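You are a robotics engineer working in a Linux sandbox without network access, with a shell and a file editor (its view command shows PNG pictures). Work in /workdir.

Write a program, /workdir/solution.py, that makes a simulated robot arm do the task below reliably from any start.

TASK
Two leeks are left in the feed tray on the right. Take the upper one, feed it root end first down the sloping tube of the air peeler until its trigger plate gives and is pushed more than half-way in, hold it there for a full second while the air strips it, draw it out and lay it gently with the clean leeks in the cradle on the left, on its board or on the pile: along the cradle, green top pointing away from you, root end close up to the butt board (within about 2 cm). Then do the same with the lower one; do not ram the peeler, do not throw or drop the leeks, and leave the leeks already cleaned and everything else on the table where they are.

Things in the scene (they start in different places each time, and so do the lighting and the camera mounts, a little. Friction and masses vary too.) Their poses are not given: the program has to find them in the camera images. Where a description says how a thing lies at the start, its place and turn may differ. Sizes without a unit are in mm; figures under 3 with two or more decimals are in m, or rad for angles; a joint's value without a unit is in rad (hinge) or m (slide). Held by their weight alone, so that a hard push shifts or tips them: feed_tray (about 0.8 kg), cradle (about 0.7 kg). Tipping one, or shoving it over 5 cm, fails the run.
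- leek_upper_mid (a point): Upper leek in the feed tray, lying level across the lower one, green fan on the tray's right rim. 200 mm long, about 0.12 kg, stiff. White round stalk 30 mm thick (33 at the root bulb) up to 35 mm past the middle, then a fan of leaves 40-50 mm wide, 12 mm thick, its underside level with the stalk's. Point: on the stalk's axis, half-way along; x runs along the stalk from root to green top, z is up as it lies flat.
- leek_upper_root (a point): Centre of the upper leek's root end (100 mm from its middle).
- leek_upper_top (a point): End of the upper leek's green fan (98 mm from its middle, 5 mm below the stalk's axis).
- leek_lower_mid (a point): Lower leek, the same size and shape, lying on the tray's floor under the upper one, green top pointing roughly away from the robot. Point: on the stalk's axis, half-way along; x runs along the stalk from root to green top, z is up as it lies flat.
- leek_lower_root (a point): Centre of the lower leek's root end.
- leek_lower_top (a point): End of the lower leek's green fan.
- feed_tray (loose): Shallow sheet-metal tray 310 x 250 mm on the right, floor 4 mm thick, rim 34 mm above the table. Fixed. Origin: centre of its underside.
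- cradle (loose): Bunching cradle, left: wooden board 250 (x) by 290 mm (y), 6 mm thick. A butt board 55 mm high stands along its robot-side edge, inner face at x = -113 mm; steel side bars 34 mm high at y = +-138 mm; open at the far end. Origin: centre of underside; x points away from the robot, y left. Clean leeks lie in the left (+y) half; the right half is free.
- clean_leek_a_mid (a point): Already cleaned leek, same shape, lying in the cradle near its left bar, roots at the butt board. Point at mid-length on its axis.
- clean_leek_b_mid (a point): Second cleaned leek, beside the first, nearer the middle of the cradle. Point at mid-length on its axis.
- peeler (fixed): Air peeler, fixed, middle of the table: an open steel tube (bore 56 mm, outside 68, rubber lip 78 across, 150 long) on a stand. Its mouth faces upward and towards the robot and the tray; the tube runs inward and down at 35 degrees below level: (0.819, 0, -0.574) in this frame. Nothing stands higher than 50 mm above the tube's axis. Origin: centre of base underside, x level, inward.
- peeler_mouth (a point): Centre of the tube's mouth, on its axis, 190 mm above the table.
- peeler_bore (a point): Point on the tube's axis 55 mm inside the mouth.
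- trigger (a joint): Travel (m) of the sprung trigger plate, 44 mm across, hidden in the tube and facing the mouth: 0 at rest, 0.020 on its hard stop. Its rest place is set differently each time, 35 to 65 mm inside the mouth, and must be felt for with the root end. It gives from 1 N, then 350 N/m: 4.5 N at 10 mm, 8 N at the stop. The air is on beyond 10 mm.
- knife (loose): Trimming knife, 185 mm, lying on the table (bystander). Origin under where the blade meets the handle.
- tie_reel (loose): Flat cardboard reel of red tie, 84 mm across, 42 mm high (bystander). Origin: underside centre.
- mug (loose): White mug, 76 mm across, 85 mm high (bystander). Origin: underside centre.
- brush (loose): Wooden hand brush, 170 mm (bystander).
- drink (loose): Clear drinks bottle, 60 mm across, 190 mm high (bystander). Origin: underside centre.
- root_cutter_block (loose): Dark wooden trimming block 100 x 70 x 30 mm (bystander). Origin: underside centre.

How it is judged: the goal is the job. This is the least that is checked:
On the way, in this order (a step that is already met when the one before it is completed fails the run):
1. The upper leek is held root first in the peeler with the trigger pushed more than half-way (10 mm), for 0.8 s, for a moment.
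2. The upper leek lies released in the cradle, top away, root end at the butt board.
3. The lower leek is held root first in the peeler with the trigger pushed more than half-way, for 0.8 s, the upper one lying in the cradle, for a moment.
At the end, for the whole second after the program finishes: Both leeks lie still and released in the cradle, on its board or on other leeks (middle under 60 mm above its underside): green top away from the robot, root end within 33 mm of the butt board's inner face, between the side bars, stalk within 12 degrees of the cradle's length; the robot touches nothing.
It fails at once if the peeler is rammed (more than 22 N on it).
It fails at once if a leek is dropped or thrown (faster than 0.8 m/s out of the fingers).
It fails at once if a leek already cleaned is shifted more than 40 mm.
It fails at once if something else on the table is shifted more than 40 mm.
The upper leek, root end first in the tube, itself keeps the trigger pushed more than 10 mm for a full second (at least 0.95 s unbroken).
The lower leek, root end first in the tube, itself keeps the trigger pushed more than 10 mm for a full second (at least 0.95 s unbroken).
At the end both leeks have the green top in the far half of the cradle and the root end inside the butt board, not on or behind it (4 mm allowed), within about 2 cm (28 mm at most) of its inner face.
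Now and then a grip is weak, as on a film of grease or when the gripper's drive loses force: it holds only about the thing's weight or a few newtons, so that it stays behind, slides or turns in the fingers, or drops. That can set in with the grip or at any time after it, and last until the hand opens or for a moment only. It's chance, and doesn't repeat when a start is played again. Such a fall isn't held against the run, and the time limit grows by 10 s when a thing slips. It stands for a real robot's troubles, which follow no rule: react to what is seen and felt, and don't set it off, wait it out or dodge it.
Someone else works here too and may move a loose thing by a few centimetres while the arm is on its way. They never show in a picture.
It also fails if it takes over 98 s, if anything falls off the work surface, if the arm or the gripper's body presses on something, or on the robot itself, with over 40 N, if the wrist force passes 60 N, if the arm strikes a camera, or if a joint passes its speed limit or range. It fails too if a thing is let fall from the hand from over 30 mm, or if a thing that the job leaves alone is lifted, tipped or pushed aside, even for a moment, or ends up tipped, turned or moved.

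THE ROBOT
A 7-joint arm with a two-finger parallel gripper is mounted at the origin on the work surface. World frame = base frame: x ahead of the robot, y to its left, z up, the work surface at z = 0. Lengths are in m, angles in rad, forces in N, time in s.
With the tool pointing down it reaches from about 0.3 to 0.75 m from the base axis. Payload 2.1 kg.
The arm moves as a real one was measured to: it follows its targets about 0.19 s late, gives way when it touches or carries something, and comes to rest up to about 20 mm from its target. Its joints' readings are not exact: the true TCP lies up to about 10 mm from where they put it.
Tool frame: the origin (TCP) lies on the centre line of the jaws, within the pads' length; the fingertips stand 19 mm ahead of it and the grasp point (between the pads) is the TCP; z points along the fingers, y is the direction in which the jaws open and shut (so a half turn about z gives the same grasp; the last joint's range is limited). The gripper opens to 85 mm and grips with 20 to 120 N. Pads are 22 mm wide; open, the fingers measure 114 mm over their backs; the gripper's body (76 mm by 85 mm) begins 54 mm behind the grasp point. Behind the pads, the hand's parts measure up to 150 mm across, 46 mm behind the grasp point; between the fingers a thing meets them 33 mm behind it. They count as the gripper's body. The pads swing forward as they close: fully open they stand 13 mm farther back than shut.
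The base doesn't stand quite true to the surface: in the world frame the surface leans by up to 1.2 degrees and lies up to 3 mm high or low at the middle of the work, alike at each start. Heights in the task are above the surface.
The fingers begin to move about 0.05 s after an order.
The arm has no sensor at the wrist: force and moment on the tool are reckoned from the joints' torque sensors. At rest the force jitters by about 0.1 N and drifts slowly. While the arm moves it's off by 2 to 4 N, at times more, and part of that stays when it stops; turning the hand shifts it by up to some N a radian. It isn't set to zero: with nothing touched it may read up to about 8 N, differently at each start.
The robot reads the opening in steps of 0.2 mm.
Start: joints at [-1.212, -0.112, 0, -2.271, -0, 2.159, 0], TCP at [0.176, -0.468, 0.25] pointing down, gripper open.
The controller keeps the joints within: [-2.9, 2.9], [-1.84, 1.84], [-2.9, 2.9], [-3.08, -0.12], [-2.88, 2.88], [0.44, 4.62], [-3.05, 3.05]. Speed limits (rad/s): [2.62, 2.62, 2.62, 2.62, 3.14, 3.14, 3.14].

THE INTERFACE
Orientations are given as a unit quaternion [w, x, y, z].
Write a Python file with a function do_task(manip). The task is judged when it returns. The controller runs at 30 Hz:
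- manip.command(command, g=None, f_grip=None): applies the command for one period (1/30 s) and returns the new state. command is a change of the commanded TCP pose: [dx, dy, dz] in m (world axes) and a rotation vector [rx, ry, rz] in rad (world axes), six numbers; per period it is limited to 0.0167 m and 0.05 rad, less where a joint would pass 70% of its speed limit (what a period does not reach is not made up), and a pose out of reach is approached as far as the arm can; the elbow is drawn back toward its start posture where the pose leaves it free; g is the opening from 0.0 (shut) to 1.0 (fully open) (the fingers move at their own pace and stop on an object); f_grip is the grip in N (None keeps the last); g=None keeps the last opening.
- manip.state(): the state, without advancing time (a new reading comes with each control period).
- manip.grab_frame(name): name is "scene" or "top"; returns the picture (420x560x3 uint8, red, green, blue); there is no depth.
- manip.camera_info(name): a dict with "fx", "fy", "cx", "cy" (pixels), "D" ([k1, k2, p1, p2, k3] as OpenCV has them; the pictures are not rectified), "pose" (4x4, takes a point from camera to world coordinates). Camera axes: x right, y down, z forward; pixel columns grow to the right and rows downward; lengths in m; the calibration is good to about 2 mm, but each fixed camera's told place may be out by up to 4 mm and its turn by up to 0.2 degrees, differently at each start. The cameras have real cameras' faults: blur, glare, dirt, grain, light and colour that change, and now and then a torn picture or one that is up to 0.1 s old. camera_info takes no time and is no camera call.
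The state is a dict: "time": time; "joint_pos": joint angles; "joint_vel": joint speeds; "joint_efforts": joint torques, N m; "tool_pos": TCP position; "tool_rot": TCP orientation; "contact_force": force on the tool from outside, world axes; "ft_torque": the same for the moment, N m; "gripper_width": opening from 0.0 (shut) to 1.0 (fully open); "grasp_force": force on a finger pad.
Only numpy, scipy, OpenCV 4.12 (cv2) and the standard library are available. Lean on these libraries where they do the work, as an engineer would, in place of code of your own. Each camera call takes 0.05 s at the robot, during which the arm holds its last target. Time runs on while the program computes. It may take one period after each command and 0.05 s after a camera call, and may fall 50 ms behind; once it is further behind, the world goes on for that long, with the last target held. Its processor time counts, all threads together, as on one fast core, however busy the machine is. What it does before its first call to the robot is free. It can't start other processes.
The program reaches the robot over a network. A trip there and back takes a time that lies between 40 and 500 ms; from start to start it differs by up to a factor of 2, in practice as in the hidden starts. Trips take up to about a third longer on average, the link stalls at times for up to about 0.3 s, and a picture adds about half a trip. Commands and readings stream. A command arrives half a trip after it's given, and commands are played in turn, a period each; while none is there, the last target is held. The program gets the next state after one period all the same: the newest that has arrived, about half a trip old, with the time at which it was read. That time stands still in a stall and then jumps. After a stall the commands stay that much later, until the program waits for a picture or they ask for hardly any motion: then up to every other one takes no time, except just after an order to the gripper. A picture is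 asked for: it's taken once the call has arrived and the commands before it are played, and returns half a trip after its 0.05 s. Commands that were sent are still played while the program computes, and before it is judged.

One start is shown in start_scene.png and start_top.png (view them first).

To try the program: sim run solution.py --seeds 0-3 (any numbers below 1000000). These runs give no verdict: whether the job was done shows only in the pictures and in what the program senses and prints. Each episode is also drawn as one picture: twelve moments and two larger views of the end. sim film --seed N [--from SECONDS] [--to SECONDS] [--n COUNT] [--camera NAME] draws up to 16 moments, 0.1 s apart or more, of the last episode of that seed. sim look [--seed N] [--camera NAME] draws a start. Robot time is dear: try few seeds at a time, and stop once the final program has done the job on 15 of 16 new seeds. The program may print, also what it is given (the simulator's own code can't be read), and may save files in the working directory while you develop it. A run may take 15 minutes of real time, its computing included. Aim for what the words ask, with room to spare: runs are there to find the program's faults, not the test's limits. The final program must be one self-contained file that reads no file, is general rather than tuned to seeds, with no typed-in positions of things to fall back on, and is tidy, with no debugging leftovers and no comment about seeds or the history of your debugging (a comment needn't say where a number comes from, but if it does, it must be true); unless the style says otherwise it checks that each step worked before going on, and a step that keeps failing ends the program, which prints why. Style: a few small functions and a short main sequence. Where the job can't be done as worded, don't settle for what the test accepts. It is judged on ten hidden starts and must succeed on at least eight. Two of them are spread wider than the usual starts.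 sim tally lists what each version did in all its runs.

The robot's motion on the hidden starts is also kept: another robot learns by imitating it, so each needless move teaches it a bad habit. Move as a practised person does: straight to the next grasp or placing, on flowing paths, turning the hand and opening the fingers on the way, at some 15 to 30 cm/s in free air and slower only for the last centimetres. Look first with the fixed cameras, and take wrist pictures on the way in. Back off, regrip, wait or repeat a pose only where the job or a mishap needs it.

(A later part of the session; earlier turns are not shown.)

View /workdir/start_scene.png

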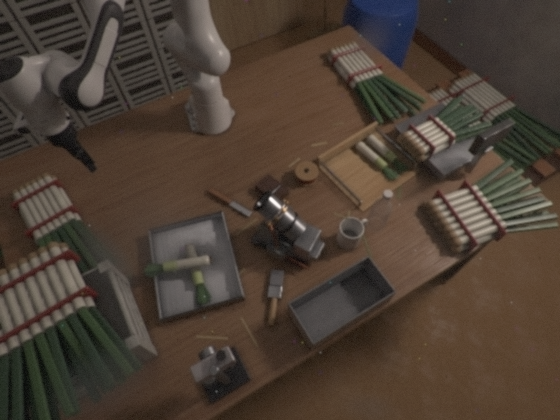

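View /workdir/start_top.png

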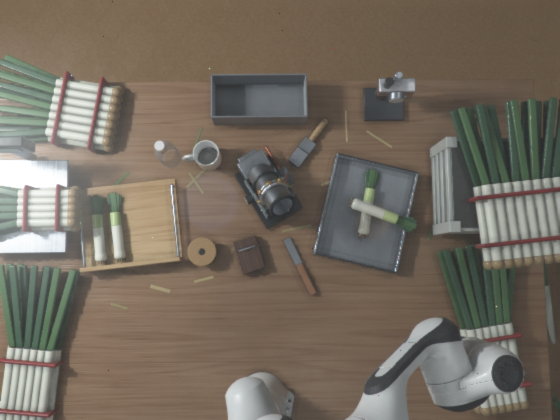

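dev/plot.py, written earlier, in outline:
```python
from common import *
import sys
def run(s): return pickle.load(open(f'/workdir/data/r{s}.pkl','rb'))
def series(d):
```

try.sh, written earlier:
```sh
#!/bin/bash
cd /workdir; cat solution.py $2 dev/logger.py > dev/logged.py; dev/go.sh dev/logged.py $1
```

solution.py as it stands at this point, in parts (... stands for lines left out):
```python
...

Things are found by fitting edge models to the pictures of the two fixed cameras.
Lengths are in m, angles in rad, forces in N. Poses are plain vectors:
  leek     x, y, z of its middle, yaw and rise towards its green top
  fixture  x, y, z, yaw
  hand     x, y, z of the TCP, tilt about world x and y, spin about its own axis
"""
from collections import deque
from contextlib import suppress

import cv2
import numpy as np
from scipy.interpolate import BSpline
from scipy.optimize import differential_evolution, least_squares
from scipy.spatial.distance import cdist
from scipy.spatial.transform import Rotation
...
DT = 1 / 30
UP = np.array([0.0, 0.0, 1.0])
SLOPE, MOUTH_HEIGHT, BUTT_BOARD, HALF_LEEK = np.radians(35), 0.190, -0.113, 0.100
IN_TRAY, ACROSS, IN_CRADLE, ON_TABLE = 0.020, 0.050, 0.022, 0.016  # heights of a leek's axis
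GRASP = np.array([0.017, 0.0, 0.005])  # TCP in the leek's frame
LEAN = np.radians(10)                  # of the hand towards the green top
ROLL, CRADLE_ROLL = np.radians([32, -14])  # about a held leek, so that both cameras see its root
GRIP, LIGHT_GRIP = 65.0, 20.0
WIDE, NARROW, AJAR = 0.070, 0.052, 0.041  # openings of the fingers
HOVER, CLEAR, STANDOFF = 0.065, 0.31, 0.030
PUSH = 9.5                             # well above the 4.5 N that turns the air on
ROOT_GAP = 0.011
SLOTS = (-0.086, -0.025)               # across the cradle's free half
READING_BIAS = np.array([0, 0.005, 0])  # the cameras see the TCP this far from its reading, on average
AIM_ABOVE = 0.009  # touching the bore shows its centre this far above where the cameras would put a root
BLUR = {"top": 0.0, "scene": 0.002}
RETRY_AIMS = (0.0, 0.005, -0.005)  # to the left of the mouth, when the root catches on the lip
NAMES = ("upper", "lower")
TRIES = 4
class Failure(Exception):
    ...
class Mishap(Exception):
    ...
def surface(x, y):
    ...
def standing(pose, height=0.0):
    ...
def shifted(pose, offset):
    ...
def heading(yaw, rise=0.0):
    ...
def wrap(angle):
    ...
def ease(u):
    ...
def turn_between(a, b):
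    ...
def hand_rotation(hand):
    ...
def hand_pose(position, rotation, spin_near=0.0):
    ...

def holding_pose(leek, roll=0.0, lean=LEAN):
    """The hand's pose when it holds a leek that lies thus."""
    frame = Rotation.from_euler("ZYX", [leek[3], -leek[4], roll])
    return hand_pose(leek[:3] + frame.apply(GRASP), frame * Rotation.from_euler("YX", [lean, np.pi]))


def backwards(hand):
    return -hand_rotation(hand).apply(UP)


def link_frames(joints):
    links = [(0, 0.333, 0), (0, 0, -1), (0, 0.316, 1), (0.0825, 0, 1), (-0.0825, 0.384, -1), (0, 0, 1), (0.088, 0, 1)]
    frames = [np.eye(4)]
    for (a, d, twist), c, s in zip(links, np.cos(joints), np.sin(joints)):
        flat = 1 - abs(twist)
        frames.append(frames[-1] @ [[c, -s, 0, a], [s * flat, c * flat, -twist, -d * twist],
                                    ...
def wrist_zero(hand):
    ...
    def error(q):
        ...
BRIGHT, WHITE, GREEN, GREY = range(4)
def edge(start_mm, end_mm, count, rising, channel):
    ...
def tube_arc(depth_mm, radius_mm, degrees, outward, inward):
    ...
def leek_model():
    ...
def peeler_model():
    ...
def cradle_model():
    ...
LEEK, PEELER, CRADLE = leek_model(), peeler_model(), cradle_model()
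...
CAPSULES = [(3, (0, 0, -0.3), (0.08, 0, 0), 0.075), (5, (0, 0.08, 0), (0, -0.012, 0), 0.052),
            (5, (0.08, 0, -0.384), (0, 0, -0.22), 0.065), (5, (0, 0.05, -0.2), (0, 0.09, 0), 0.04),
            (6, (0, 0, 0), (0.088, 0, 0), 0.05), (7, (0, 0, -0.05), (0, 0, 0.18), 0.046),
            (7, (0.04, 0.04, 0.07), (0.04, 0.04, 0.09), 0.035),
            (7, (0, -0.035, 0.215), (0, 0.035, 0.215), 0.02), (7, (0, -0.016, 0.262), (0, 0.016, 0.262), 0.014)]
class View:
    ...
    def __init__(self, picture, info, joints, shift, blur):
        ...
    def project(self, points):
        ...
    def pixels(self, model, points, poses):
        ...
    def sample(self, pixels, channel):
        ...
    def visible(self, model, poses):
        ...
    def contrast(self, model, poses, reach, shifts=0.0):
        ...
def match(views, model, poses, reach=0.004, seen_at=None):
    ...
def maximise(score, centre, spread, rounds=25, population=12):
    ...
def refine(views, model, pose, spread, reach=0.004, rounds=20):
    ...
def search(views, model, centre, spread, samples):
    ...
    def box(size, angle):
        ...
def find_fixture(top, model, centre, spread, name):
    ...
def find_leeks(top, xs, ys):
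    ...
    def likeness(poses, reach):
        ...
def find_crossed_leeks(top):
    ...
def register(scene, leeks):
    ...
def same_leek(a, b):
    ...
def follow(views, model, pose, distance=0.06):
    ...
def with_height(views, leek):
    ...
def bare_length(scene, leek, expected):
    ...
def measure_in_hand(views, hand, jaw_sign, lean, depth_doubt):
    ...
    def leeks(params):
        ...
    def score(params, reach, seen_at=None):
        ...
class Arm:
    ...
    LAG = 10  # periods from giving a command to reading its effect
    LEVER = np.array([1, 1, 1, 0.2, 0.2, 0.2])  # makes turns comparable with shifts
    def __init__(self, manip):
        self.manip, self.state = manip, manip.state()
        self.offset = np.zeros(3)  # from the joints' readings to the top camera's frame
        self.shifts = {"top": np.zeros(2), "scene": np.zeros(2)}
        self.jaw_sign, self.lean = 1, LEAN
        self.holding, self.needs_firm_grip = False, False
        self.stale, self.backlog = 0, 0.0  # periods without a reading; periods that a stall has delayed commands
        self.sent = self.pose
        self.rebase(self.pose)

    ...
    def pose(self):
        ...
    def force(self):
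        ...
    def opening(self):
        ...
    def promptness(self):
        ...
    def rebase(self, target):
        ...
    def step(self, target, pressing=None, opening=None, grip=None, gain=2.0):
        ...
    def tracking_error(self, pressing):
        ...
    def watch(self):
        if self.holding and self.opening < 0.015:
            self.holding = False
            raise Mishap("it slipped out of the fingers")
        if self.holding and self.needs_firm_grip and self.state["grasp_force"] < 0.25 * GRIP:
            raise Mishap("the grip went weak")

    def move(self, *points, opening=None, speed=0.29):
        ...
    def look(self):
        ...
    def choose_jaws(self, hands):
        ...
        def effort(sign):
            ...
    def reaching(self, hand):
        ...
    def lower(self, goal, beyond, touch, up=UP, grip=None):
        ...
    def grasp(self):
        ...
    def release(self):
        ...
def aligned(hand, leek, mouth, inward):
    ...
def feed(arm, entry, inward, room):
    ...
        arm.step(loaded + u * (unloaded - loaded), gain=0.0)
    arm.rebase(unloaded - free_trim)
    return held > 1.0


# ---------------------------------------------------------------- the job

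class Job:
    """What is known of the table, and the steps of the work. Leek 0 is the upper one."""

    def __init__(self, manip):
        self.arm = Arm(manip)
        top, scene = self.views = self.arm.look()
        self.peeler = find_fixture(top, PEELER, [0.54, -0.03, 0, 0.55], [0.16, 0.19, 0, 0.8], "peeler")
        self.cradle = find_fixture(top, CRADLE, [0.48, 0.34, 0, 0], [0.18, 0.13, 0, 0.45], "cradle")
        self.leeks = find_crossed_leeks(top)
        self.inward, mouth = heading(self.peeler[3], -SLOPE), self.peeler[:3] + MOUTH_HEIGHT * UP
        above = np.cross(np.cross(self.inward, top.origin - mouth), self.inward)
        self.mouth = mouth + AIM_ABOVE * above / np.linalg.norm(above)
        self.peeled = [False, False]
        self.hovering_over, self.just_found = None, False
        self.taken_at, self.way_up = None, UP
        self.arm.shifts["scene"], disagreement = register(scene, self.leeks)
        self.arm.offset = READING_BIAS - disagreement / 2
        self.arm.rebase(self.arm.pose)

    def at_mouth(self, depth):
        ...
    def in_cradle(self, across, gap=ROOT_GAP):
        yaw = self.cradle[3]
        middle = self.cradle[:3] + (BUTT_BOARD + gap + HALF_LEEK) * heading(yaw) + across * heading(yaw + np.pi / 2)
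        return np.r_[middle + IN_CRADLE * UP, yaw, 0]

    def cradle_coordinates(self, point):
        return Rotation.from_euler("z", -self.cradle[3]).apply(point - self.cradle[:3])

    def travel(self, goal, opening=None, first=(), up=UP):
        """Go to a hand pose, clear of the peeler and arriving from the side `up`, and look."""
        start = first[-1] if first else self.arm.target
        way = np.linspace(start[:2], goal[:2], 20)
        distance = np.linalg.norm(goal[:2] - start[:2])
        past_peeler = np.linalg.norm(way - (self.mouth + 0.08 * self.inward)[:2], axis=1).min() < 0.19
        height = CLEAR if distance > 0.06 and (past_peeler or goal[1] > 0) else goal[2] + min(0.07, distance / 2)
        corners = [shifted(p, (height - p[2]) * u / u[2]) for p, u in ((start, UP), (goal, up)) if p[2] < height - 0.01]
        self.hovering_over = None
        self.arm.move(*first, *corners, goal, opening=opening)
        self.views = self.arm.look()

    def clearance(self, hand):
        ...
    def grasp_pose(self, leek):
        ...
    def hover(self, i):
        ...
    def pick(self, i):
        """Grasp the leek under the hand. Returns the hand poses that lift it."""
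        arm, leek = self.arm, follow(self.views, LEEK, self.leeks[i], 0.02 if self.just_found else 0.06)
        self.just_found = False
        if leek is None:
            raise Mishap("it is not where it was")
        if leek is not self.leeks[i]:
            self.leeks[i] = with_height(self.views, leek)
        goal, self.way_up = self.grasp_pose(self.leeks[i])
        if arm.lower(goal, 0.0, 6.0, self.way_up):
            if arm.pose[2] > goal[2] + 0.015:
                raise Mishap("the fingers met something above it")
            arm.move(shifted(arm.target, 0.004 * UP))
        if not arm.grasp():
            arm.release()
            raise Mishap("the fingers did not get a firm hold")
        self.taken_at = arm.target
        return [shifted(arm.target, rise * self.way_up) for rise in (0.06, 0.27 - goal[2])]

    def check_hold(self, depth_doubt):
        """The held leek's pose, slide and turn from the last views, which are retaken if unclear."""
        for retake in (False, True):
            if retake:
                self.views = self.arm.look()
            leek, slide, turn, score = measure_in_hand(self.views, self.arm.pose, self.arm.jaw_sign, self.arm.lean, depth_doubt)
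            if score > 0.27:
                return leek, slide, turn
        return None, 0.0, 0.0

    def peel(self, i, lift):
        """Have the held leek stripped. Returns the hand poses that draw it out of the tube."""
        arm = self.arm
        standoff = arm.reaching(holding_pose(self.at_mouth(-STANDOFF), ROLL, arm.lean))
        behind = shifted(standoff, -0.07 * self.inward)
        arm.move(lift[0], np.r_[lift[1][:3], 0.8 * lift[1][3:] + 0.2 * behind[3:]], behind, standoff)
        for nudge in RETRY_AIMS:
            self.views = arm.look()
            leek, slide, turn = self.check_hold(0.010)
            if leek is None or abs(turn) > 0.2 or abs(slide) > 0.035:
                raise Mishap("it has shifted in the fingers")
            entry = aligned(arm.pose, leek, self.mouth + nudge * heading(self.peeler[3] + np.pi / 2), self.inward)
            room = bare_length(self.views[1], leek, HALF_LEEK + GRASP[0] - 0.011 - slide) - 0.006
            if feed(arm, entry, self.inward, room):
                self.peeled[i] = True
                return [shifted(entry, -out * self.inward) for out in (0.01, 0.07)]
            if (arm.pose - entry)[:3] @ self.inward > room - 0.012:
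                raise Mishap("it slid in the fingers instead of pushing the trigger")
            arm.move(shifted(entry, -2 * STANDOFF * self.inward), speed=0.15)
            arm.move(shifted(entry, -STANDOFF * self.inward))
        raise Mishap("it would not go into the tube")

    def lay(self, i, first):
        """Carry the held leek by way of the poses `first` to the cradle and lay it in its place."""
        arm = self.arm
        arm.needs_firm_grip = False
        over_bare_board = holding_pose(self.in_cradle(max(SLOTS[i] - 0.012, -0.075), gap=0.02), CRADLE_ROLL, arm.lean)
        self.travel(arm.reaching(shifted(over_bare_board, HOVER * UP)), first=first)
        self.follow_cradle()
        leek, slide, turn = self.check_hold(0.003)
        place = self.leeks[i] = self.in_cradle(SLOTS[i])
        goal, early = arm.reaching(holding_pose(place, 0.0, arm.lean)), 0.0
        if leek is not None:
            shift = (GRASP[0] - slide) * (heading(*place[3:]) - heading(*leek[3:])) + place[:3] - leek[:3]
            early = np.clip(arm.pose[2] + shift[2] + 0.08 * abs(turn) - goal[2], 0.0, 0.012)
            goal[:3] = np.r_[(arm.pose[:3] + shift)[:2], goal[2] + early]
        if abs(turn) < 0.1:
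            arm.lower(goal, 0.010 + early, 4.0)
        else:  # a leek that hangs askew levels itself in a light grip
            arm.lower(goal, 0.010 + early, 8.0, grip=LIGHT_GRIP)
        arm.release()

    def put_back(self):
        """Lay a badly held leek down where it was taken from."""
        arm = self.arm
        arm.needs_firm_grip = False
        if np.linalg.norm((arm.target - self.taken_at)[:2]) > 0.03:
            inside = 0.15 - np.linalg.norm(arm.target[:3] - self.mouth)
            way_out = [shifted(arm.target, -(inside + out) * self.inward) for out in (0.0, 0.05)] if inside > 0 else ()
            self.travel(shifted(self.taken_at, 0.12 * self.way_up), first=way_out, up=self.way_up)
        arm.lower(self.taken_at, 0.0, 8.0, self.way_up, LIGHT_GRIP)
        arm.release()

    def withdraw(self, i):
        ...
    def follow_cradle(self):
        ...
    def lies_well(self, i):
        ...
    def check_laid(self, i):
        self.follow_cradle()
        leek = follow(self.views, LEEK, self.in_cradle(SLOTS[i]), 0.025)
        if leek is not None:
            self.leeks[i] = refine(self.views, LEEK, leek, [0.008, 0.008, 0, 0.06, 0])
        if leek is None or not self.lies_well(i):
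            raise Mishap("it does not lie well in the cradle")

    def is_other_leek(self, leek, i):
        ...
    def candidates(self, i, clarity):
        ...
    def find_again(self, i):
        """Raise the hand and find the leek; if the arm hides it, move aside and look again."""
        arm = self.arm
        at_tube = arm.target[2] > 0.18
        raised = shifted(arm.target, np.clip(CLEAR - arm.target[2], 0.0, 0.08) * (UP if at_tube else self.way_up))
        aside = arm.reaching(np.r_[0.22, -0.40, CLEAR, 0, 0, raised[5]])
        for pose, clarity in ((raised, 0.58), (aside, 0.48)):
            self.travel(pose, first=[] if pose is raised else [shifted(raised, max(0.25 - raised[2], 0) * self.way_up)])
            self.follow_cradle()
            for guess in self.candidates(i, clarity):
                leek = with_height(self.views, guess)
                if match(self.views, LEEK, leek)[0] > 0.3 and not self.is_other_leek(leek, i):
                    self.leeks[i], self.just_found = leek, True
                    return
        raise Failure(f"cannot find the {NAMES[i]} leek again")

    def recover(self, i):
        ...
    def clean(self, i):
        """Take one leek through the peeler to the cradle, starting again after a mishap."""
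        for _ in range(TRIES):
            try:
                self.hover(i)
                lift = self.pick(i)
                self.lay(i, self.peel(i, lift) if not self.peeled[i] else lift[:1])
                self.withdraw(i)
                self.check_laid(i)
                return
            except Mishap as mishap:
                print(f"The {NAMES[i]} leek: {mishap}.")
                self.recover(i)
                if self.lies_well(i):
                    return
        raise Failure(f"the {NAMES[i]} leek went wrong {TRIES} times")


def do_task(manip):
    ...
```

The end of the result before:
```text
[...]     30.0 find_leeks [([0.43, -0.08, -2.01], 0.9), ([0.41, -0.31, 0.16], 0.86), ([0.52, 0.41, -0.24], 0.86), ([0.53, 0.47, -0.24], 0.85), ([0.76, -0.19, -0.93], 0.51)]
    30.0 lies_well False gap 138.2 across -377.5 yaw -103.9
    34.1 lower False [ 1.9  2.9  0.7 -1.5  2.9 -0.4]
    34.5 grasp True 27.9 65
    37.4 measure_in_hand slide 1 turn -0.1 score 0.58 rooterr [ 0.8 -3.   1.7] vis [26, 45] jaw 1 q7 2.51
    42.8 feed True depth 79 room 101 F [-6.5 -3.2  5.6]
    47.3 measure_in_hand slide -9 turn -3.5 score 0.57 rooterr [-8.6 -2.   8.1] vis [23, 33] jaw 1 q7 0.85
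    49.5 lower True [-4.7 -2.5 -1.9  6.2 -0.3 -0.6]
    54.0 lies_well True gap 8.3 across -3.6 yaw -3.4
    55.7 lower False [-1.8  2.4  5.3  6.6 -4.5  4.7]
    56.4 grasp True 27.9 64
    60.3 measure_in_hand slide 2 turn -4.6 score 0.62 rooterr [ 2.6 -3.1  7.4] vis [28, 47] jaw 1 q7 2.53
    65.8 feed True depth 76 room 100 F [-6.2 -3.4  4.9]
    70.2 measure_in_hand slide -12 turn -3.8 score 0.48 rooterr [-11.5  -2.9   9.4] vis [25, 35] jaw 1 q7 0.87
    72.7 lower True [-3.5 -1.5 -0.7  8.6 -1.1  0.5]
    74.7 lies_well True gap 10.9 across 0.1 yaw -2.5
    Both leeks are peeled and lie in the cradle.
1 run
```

```bash
cd /workdir/dev; cat > weakscan.py <<'E'
from plot import *
import glob,re
for f in sorted(glob.glob('../data/r*.pkl'),key=lambda f:int(re.findall(r'\d+',f)[0])):
    s=int(re.findall(r'\d+',f)[0])
    if len(sys.argv)>1 and s<int(sys.argv[1]): continue
    d=run(s);t,c,p,F,M,w,gf,q=series(d);g=[l[1] for l in d['log']];cur=None;out=[];firm=False;t0=None
    for i in range(len(t)):
        if g[i] is not None:
            if t0 is not None: out[-1]+=f' until cmd {t[i]-t0:.2f}s';t0=None
            cur=g[i];firm=False
        if cur==0 and gf[i]>30:
            if not firm: out.append(f'| G{t[i]:.1f}')
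            if t0 is not None: out[-1]+=f' for {t[i]-t0:.2f}s';t0=None
            firm=True
        elif cur==0 and firm and t0 is None and gf[i]<16: t0=t[i];out.append(f'weak@{t[i]:.2f} {gf[i:i+16:3].round(0).tolist()} z{p[i,2]:.2f}')
    print(s,*out)
E
python3 weakscan.py
```

```text
0 | G5.2
1 | G5.9 weak@6.16 [15.0, 21.0, 20.0, 20.0, 20.0, 20.0] z0.06 until cmd 1.30s | G11.7
2 | G6.2 | G29.3
3 | G5.2
4 | G6.0
5 | G6.0 | G44.4
6 | G4.9 | G39.2 | G77.0 | G86.4 | G96.1
7 | G5.5 weak@5.76 [11.0, 8.0, 21.0, 21.0, 21.0, 21.0] z0.06 until cmd 1.29s | G11.7 | G28.3 weak@28.57 [11.0, 3.0, 23.0, 23.0, 23.0, 23.0] z0.02 until cmd 1.18s | G34.4 weak@34.67 [11.0, 6.0, 64.0, 0.0, 0.0, 0.0] z0.02 until cmd 0.07s
8 | G5.6 | G31.0 | G66.5
9 | G5.1 | G42.1
10 | G5.0 | G37.1
11 | G6.0 | G38.8
12 | G5.3 weak@5.60 [8.0, 24.0, 21.0, 21.0, 21.0, 21.0] z0.06 until cmd 1.21s | G11.1
13 | G6.0 | G28.8
14 | G5.0 weak@6.97 [14.0, 64.0, 64.0, 64.0, 64.0, 64.0] z0.30 for 0.04s | G16.4 | G34.5 | G56.3
15 | G6.1 | G29.4
16 | G5.0 | G28.2
17 | G6.5 | G30.1
18 | G6.2 | G7.7 | G29.6
19 | G5.3 | G13.7 weak@14.12 [13.0, 8.0, 8.0, 8.0, 64.0, 64.0] z0.03 for 0.34s | G35.6
20 | G4.9 | G21.2 | G33.9
21 | G5.0 | G17.8 | G37.7 weak@37.96 [10.0, 7.0, 5.0, 4.0, 6.0, 0.0] z0.03 until cmd 2.70s | G43.5
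22 | G5.0
23 | G5.1
```

```bash
cd /workdir; python3 - <<'E'
s=open('solution.py').read()
def rep(a,b):
    global s
    assert s.count(a)==1,a
    s=s.replace(a,b)
def between(a,b,new):
    global s
    i=s.index(a);j=s.index(b,i);s=s[:i]+new+s[j:]
rep('''        if self.holding and self.needs_firm_grip and self.state["grasp_force"] < 0.25 * GRIP:
''','''        weak = self.holding and self.needs_firm_grip and self.state["grasp_force"] < 0.25 * GRIP
        self.weak_for = self.weak_for + DT * (not self.stale) if weak else 0.0
        if self.weak_for > 0.35:
''')
rep("self.holding, self.needs_firm_grip = False, False","self.holding, self.needs_firm_grip, self.weak_for = False, False, 0.0")
rep("TRIES = 4","TRIES = 6")
rep('''        self.hovering_over, self.just_found = None, False
        self.taken_at, self.way_up = None, UP
''','''        self.just_found = False
        self.reach = None
''')
rep("from collections import deque\n","from collections import deque, namedtuple\n")
rep('''class Job:''','''# A grasp: the hand's pose, the side it is reached from, and the poses that lead away, the first one hovering.
Reach = namedtuple("Reach", "hand up exits")


class Job:''')
between("    def travel(self","    def check_hold",'''    def travel(self, *last, first=(), opening=None):
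        """Go by way of the poses `first`, clear of the peeler, down to the poses `last`, and look."""
        start, goal = first[-1] if first else self.arm.target, last[0]
        distance = np.linalg.norm(goal[:2] - start[:2])
        past_peeler = cdist(np.linspace(start[:2], goal[:2], 20), self.tube[:, :2]).min() < 0.14
        height = CLEAR if distance > 0.06 and (past_peeler or goal[1] > 0) else goal[2] + min(0.07, distance / 2)
        corners = [np.r_[p[:2], height, p[3:]] for p in (start, goal) if p[2] < height - 0.01]
        self.arm.move(*first, *corners, *last, opening=opening)
        self.views = self.arm.look()

    def clearance(self, hand):
        """Gap between the peeler and the hand on its way from hovering to this pose, both taken as spheres."""
        sign = self.arm.jaw_sign
        knuckles = [(0, y, -z) for y in (-0.03, 0.03) for z in (0.05, 0.08, 0.11)]
        body = [(x, y, -z) for x, y in ((0.008, 0), (-0.008, 0), (0, 0.008), (0, -0.008)) for z in np.arange(0.1, 0.33, 0.03)]
        handle = [(0.04 * sign, 0.04 * sign, -z) for z in (0.17, 0.2, 0.23)]
        stand = [np.r_[p[:2], z] + y * heading(self.peeler[3] + np.pi / 2)
                 for p in self.tube[1:] for y in (-0.02, 0.02) for z in (0.04, 0.09)]
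        return cdist(hand[:3] + hand_rotation(hand).apply(knuckles + body + handle), np.r_[self.tube, stand]).min() - 0.08

    def plan_reach(self, leek):
        """Grasp from above, tilting and coming in from the side only as far as the peeler demands."""
        tilts = sorted(np.radians([(r, e) for r in range(-30, 31, 5) for e in range(-18, 25, 6)]), key=np.linalg.norm)
        for roll, extra_lean in tilts:
            hand = holding_pose(leek, roll, LEAN + extra_lean)
            if self.clearance(hand) > 0.008:
                break
        else:
            raise Failure("a leek lies too close to the peeler to be grasped")
        self.arm.lean = LEAN + extra_lean
        up = -hand_rotation(hand).apply(UP) if roll or extra_lean else UP
        hand = self.arm.reaching(shifted(hand, 0.012 * abs(roll) * up))
        exits = [shifted(hand, HOVER * up)]
        away = min((hand[:3] - self.tube) * [1, 1, 0], key=np.linalg.norm)
        if np.linalg.norm(away) < 0.13:
            exits.append(shifted(exits[0], 0.07 * away / np.linalg.norm(away) + 0.02 * UP))
        self.reach = Reach(hand, up, exits)

    def hover(self, i):
        """Stand over a leek with open fingers, narrower after a mishap, when other things may lie close."""
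        arm = self.arm
        hands = [holding_pose(self.leeks[i]), holding_pose(self.at_mouth(0), ROLL), holding_pose(self.in_cradle(SLOTS[i]))]
        arm.choose_jaws(hands[::2] if self.peeled[i] else hands)
        self.plan_reach(self.leeks[i])
        if np.linalg.norm((arm.target - self.reach.exits[0]) * arm.LEVER) > 0.035:
            self.travel(*self.reach.exits[::-1], opening=NARROW if self.just_found else WIDE)

    def pick(self, i):
        """Grasp the leek under the hand, wherever it now lies."""
        arm, leek = self.arm, follow(self.views, LEEK, self.leeks[i], 0.02 if self.just_found else 0.06)
        self.just_found = False
        if leek is None:
            raise Mishap("it is not where it was")
        if leek is not self.leeks[i]:
            self.leeks[i] = with_height(self.views, leek)
            self.plan_reach(self.leeks[i])
        if arm.lower(self.reach.hand, 0.0, 6.0, self.reach.up):
            if arm.pose[2] > self.reach.hand[2] + 0.015:
                raise Mishap("the fingers met something above it")
            arm.move(shifted(arm.target, 0.004 * UP))
        if not arm.grasp():
            arm.release()
            raise Mishap("the fingers did not get a firm hold")

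''')
rep("def peel(self, i, lift):","def peel(self, i):")
rep('''        arm.move(lift[0], np.r_[lift[1][:3], 0.8 * lift[1][3:] + 0.2 * behind[3:]], behind, standoff)
''','''        lifted = self.reach.exits[-1]
        arm.move(*self.reach.exits, np.r_[lifted[:2], 0.28, 0.8 * lifted[3:] + 0.2 * behind[3:]], behind, standoff)
''')
between("        if np.linalg.norm((arm.target - self.taken_at)","        arm.release()",'''        if np.linalg.norm((arm.target - self.reach.hand)[:2]) > 0.04:
            inside = 0.15 - np.linalg.norm(arm.target[:3] - self.mouth)
            way_out = [shifted(arm.target, -(inside + out) * self.inward) for out in (0.0, 0.05)] if inside > 0 else ()
            self.travel(*(shifted(p, 0.04 * self.reach.up) for p in self.reach.exits[::-1]), first=way_out)
        arm.lower(self.reach.hand, 0.0, 8.0, self.reach.up, LIGHT_GRIP)
''')
between("        at_tube = arm.target[2]","            self.follow_cradle()\n            for guess",'''        near_grasp = np.linalg.norm(arm.target[:3] - self.reach.exits[0][:3]) < 0.1
        raised = self.reach.exits[0] if near_grasp else shifted(arm.target, np.clip(CLEAR - arm.target[2], 0, 0.1) * UP)
        aside = arm.reaching(np.r_[0.22, -0.40, CLEAR, 0, 0, raised[5]])
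        for pose, first, clarity in ((raised, [], 0.58), (aside, self.reach.exits[1:] if near_grasp else [], 0.48)):
            self.travel(pose, first=first, opening=NARROW)
''')
rep('''                lift = self.pick(i)
                self.lay(i, self.peel(i, lift) if not self.peeled[i] else lift[:1])
''','''                self.pick(i)
                self.lay(i, self.reach.exits if self.peeled[i] else self.peel(i))
''')
rep('''def backwards(hand):
    return -hand_rotation(hand).apply(UP)


''','')
rep("        self.peeled = [False, False]\n","        self.tube = mouth + np.outer(np.linspace(0.015, 0.17, 8), self.inward)\n        self.peeled = [False, False]\n")
open('solution.py','w').write(s)
E
F="grep -v -e register -e drawn -e with_height -e bare_l"
for s in 0 16; do dev/try.sh $s dev/f_C.py | $F; done; sed -n '/^class Job/,$p' solution.py
```

```text
seed 0: ran (18.24 s, 1.83 s of it while the program computed)
  peaks (forces smoothed over 0.04 s; joint_speed as a share of its limit): {'wrist_N': 5.83, 'joint_speed': 0.66}
  printed:
    4.7 lower False [ 2.  -1.4  1.7  1.6  0.3 -7.2]
    5.2 grasp True 28.1 64
    8.4 measure_in_hand slide 6 turn 1.9 score 0.60 rooterr [ 5.7 -3.8 -9.6] vis [26, 48] jaw 1 q7 2.60
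    11.5 INJECT [ 0.57 -0.16  0.24]
    The upper leek: the grip went weak.
    14.1 find_leeks [([0.53, 0.37, 0.0], 0.89), ([0.53, 0.42, 0.06], 0.88), ([0.49, -0.33, -0.03], 0.77), ([0.82, 0.47, 2.98], 0.49), ([0.33, -0.55, 0.29], 0.47)]
    16.8 find_leeks [([0.55, -0.16, -0.44], 0.91), ([0.53, 0.37, 0.0], 0.89), ([0.53, 0.42, 0.06], 0.87), ([0.49, -0.33, -0.03], 0.77), ([0.82, 0.47, 2.98], 0.49)]
    16.8 lies_well False gap 25.1 across -403.6 yaw -27.4
    Stopped: a leek lies too close to the peeler to be grasped.
1 run

seed 16: ran (60.66 s, 2.25 s of it while the program computed)
  peaks (forces smoothed over 0.04 s; joint_speed as a share of its limit): {'wrist_N': 11.44, 'joint_speed': 0.63}
  printed:
    4.7 lower False [ 1.9 -1.3  1.1  1.7  0.6 -5.7]
    5.2 grasp True 28.4 62
    8.8 measure_in_hand slide 2 turn -3.3 score 0.60 rooterr [ 2.5 -2.2  2.3] vis [28, 44] jaw 1 q7 2.70
    12.3 INJECT [ 0.57 -0.07  0.23]
    The upper leek: the grip went weak.
    15.2 find_leeks [([0.52, 0.34, 0.11], 0.88), ([0.51, 0.39, 0.11], 0.87), ([0.46, -0.3, 0.35], 0.83), ([0.47, -0.07, -2.12], 0.61), ([0.38, 0.55, -2.9], 0.56)]
    15.4 lies_well False gap 73.2 across -277.1 yaw -129.7
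    17.5 follow leek [  7.   2.   0. -60.   0.] [0.43 0.58]
    19.1 lower False [ 0.7 -0.9  1.1 -2.1  3.9 -1.2]
    19.6 grasp True 27.9 64
    22.5 measure_in_hand slide 2 turn -0.7 score 0.53 rooterr [ 2.5 -1.6  0.1] vis [28, 43] jaw 1 q7 2.70
    28.2 feed True depth 79 room 97 F [-9.3 -2.1  8.2]
    32.2 measure_in_hand slide -7 turn -0.9 score 0.44 rooterr [-6.9 -4.4  2.1] vis [30, 41] jaw 1 q7 0.49
    34.2 lower True [-2.5 -0.7  1.9  6.1  0.9  0.6]
    38.6 follow leek [  2.  -5.   0. -29.   0.] [0.5  0.57]
    38.6 lies_well True gap 12.0 across -5.9 yaw -1.6
    40.2 lower False [-2.9  1.3  0.8  2.7 -0.3 12.2]
    40.9 grasp True 27.9 65
    45.2 measure_in_hand slide 2 turn -3.4 score 0.59 rooterr [2.5 0.1 1.4] vis [28, 45] jaw 1 q7 2.71
    50.6 feed True depth 77 room 98 F [-11.2  -2.    7.9]
    55.1 measure_in_hand slide -7 turn -0.7 score 0.40 rooterr [-7.  -4.2  0.8] vis [29, 42] jaw 1 q7 0.52
    57.3 lower True [-0.4 -0.1  1.8  7.7 -1.8 -0.3]
    59.2 lies_well True gap 12.6 across 1.8 yaw -3.4
    Both leeks are peeled and lie in the cradle.
1 run

class Job:
    """What is known of the table, and the steps of the work. Leek 0 is the upper one."""

    def __init__(self, manip):
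        self.arm = Arm(manip)
        top, scene = self.views = self.arm.look()
        self.peeler = find_fixture(top, PEELER, [0.54, -0.03, 0, 0.55], [0.16, 0.19, 0, 0.8], "peeler")
        self.cradle = find_fixture(top, CRADLE, [0.48, 0.34, 0, 0], [0.18, 0.13, 0, 0.45], "cradle")
        self.leeks = find_crossed_leeks(top)
        self.inward, mouth = heading(self.peeler[3], -SLOPE), self.peeler[:3] + MOUTH_HEIGHT * UP
        above = np.cross(np.cross(self.inward, top.origin - mouth), self.inward)
        self.mouth = mouth + AIM_ABOVE * above / np.linalg.norm(above)
        self.tube = mouth + np.outer(np.linspace(0.015, 0.17, 8), self.inward)
        self.peeled = [False, False]
        self.just_found = False
        self.reach = None
        self.arm.shifts["scene"], disagreement = register(scene, self.leeks)
        self.arm.offset = READING_BIAS - disagreement / 2
        self.arm.rebase(self.arm.pose)

    def at_mouth(self, depth):
        """The pose of a leek on the tube's axis with its root this far inside."""
        return np.r_[self.mouth + (depth - HALF_LEEK) * self.inward, self.peeler[3] + np.pi, SLOPE]

    def in_cradle(self, across, gap=ROOT_GAP):
        yaw = self.cradle[3]
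        middle = self.cradle[:3] + (BUTT_BOARD + gap + HALF_LEEK) * heading(yaw) + across * heading(yaw + np.pi / 2)
        return np.r_[middle + IN_CRADLE * UP, yaw, 0]

    def cradle_coordinates(self, point):
        return Rotation.from_euler("z", -self.cradle[3]).apply(point - self.cradle[:3])

    def travel(self, *last, first=(), opening=None):
        """Go by way of the poses `first`, clear of the peeler, down to the poses `last`, and look."""
        start, goal = first[-1] if first else self.arm.target, last[0]
        distance = np.linalg.norm(goal[:2] - start[:2])
        past_peeler = cdist(np.linspace(start[:2], goal[:2], 20), self.tube[:, :2]).min() < 0.14
        height = CLEAR if distance > 0.06 and (past_peeler or goal[1] > 0) else goal[2] + min(0.07, distance / 2)
        corners = [np.r_[p[:2], height, p[3:]] for p in (start, goal) if p[2] < height - 0.01]
        self.arm.move(*first, *corners, *last, opening=opening)
        self.views = self.arm.look()

    def clearance(self, hand):
        """Gap between the peeler and the hand on its way from hovering to this pose, both taken as spheres."""
        sign = self.arm.jaw_sign
        knuckles = [(0, y, -z) for y in (-0.03, 0.03) for z in (0.05, 0.08, 0.11)]
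        body = [(x, y, -z) for x, y in ((0.008, 0), (-0.008, 0), (0, 0.008), (0, -0.008)) for z in np.arange(0.1, 0.33, 0.03)]
        handle = [(0.04 * sign, 0.04 * sign, -z) for z in (0.17, 0.2, 0.23)]
        stand = [np.r_[p[:2], z] + y * heading(self.peeler[3] + np.pi / 2)
                 for p in self.tube[1:] for y in (-0.02, 0.02) for z in (0.04, 0.09)]
        return cdist(hand[:3] + hand_rotation(hand).apply(knuckles + body + handle), np.r_[self.tube, stand]).min() - 0.08

    def plan_reach(self, leek):
        """Grasp from above, tilting and coming in from the side only as far as the peeler demands."""
        tilts = sorted(np.radians([(r, e) for r in range(-30, 31, 5) for e in range(-18, 25, 6)]), key=np.linalg.norm)
        for roll, extra_lean in tilts:
            hand = holding_pose(leek, roll, LEAN + extra_lean)
            if self.clearance(hand) > 0.008:
                break
        else:
            raise Failure("a leek lies too close to the peeler to be grasped")
        self.arm.lean = LEAN + extra_lean
        up = -hand_rotation(hand).apply(UP) if roll or extra_lean else UP
        hand = self.arm.reaching(shifted(hand, 0.012 * abs(roll) * up))
        exits = [shifted(hand, HOVER * up)]
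        away = min((hand[:3] - self.tube) * [1, 1, 0], key=np.linalg.norm)
        if np.linalg.norm(away) < 0.13:
            exits.append(shifted(exits[0], 0.07 * away / np.linalg.norm(away) + 0.02 * UP))
        self.reach = Reach(hand, up, exits)

    def hover(self, i):
        """Stand over a leek with open fingers, narrower after a mishap, when other things may lie close."""
        arm = self.arm
        hands = [holding_pose(self.leeks[i]), holding_pose(self.at_mouth(0), ROLL), holding_pose(self.in_cradle(SLOTS[i]))]
        arm.choose_jaws(hands[::2] if self.peeled[i] else hands)
        self.plan_reach(self.leeks[i])
        if np.linalg.norm((arm.target - self.reach.exits[0]) * arm.LEVER) > 0.035:
            self.travel(*self.reach.exits[::-1], opening=NARROW if self.just_found else WIDE)

    def pick(self, i):
        """Grasp the leek under the hand, wherever it now lies."""
        arm, leek = self.arm, follow(self.views, LEEK, self.leeks[i], 0.02 if self.just_found else 0.06)
        self.just_found = False
        if leek is None:
            raise Mishap("it is not where it was")
        if leek is not self.leeks[i]:
            self.leeks[i] = with_height(self.views, leek)
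            self.plan_reach(self.leeks[i])
        if arm.lower(self.reach.hand, 0.0, 6.0, self.reach.up):
            if arm.pose[2] > self.reach.hand[2] + 0.015:
                raise Mishap("the fingers met something above it")
            arm.move(shifted(arm.target, 0.004 * UP))
        if not arm.grasp():
            arm.release()
            raise Mishap("the fingers did not get a firm hold")

    def check_hold(self, depth_doubt):
        """The held leek's pose, slide and turn from the last views, which are retaken if unclear."""
        for retake in (False, True):
            if retake:
                self.views = self.arm.look()
            leek, slide, turn, score = measure_in_hand(self.views, self.arm.pose, self.arm.jaw_sign, self.arm.lean, depth_doubt)
            if score > 0.27:
                return leek, slide, turn
        return None, 0.0, 0.0

    def peel(self, i):
        """Have the held leek stripped. Returns the hand poses that draw it out of the tube."""
        arm = self.arm
        standoff = arm.reaching(holding_pose(self.at_mouth(-STANDOFF), ROLL, arm.lean))
        behind = shifted(standoff, -0.07 * self.inward)
        lifted = self.reach.exits[-1]
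        arm.move(*self.reach.exits, np.r_[lifted[:2], 0.28, 0.8 * lifted[3:] + 0.2 * behind[3:]], behind, standoff)
        for nudge in RETRY_AIMS:
            self.views = arm.look()
            leek, slide, turn = self.check_hold(0.010)
            if leek is None or abs(turn) > 0.2 or abs(slide) > 0.035:
                raise Mishap("it has shifted in the fingers")
            entry = aligned(arm.pose, leek, self.mouth + nudge * heading(self.peeler[3] + np.pi / 2), self.inward)
            room = bare_length(self.views[1], leek, HALF_LEEK + GRASP[0] - 0.011 - slide) - 0.006
            if feed(arm, entry, self.inward, room):
                self.peeled[i] = True
                return [shifted(entry, -out * self.inward) for out in (0.01, 0.07)]
            if (arm.pose - entry)[:3] @ self.inward > room - 0.012:
                raise Mishap("it slid in the fingers instead of pushing the trigger")
            arm.move(shifted(entry, -2 * STANDOFF * self.inward), speed=0.15)
            arm.move(shifted(entry, -STANDOFF * self.inward))
        raise Mishap("it would not go into the tube")

    def lay(self, i, first):
        """Carry the held leek by way of the poses `first` to the cradle and lay it in its place."""
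        arm = self.arm
        arm.needs_firm_grip = False
        over_bare_board = holding_pose(self.in_cradle(max(SLOTS[i] - 0.012, -0.075), gap=0.02), CRADLE_ROLL, arm.lean)
        self.travel(arm.reaching(shifted(over_bare_board, HOVER * UP)), first=first)
        self.follow_cradle()
        leek, slide, turn = self.check_hold(0.003)
        place = self.leeks[i] = self.in_cradle(SLOTS[i])
        goal, early = arm.reaching(holding_pose(place, 0.0, arm.lean)), 0.0
        if leek is not None:
            shift = (GRASP[0] - slide) * (heading(*place[3:]) - heading(*leek[3:])) + place[:3] - leek[:3]
            early = np.clip(arm.pose[2] + shift[2] + 0.08 * abs(turn) - goal[2], 0.0, 0.012)
            goal[:3] = np.r_[(arm.pose[:3] + shift)[:2], goal[2] + early]
        if abs(turn) < 0.1:
            arm.lower(goal, 0.010 + early, 4.0)
        else:  # a leek that hangs askew levels itself in a light grip
            arm.lower(goal, 0.010 + early, 8.0, grip=LIGHT_GRIP)
        arm.release()

    def put_back(self):
        """Lay a badly held leek down where it was taken from."""
        arm = self.arm
        arm.needs_firm_grip = False
        if np.linalg.norm((arm.target - self.reach.hand)[:2]) > 0.04:
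            inside = 0.15 - np.linalg.norm(arm.target[:3] - self.mouth)
            way_out = [shifted(arm.target, -(inside + out) * self.inward) for out in (0.0, 0.05)] if inside > 0 else ()
            self.travel(*(shifted(p, 0.04 * self.reach.up) for p in self.reach.exits[::-1]), first=way_out)
        arm.lower(self.reach.hand, 0.0, 8.0, self.reach.up, LIGHT_GRIP)
        arm.release()

    def withdraw(self, i):
        """Leave the cradle: for the next leek, or upwards after the last."""
        if i == 0:
            self.hover(1)
        else:
            self.travel(shifted(self.arm.target, 0.16 * UP))

    def follow_cradle(self):
        cradle = follow(self.views[:1], CRADLE, self.cradle)
        if cradle is not None:
            self.cradle = cradle

    def lies_well(self, i):
        """Whether a leek, as last seen, is peeled and lies as it should."""
        leek = self.leeks[i]
        x, y, _ = self.cradle_coordinates(leek[:3] - HALF_LEEK * heading(*leek[3:]))
        return (self.peeled[i] and -0.005 < x - BUTT_BOARD < 0.023 and abs(y) < 0.13
                and abs(wrap(leek[3] - self.cradle[3])) < np.radians(10))

    def check_laid(self, i):
        self.follow_cradle()
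        leek = follow(self.views, LEEK, self.in_cradle(SLOTS[i]), 0.025)
        if leek is not None:
            self.leeks[i] = refine(self.views, LEEK, leek, [0.008, 0.008, 0, 0.06, 0])
        if leek is None or not self.lies_well(i):
            raise Mishap("it does not lie well in the cradle")

    def is_other_leek(self, leek, i):
        x, y, _ = self.cradle_coordinates(leek[:3])
        cleaned_before = abs(x) < 0.03 and 0.015 < y < 0.11 and abs(wrap(leek[3] - self.cradle[3])) < 0.15
        return cleaned_before or same_leek(leek, self.leeks[1 - i])

    def candidates(self, i, clarity):
        """Guesses for a lost leek: near where it last lay, then anywhere within reach."""
        yield search(self.views, LEEK, self.leeks[i], [0.04, 0.04, 0, 0.3, 0], 2000)
        for leek, score in find_leeks(self.views[0], (0.12, 0.80), (-0.58, 0.55)):
            if score > clarity and np.hypot(*leek[:2]) < 0.75 and abs(leek[1]) < 0.51:
                yield standing(leek, IN_TRAY)

    def find_again(self, i):
        """Raise the hand and find the leek; if the arm hides it, move aside and look again."""
        arm = self.arm
        near_grasp = np.linalg.norm(arm.target[:3] - self.reach.exits[0][:3]) < 0.1
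        raised = self.reach.exits[0] if near_grasp else shifted(arm.target, np.clip(CLEAR - arm.target[2], 0, 0.1) * UP)
        aside = arm.reaching(np.r_[0.22, -0.40, CLEAR, 0, 0, raised[5]])
        for pose, first, clarity in ((raised, [], 0.58), (aside, self.reach.exits[1:] if near_grasp else [], 0.48)):
            self.travel(pose, first=first, opening=NARROW)
            self.follow_cradle()
            for guess in self.candidates(i, clarity):
                leek = with_height(self.views, guess)
                if match(self.views, LEEK, leek)[0] > 0.3 and not self.is_other_leek(leek, i):
                    self.leeks[i], self.just_found = leek, True
                    return
        raise Failure(f"cannot find the {NAMES[i]} leek again")

    def recover(self, i):
        if self.arm.holding:
            with suppress(Mishap):
                self.put_back()
        self.find_again(i)

    def clean(self, i):
        """Take one leek through the peeler to the cradle, starting again after a mishap."""
        for _ in range(TRIES):
            try:
                self.hover(i)
                self.pick(i)
                self.lay(i, self.reach.exits if self.peeled[i] else self.peel(i))
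                self.withdraw(i)
                self.check_laid(i)
                return
            except Mishap as mishap:
                print(f"The {NAMES[i]} leek: {mishap}.")
                self.recover(i)
                if self.lies_well(i):
                    return
        raise Failure(f"the {NAMES[i]} leek went wrong {TRIES} times")


def do_task(manip):
    try:
        job = Job(manip)
        job.clean(0)
        job.clean(1)
        print("Both leeks are peeled and lie in the cradle.")
    except (Failure, Mishap) as failure:
        print(f"Stopped: {failure}.")
```

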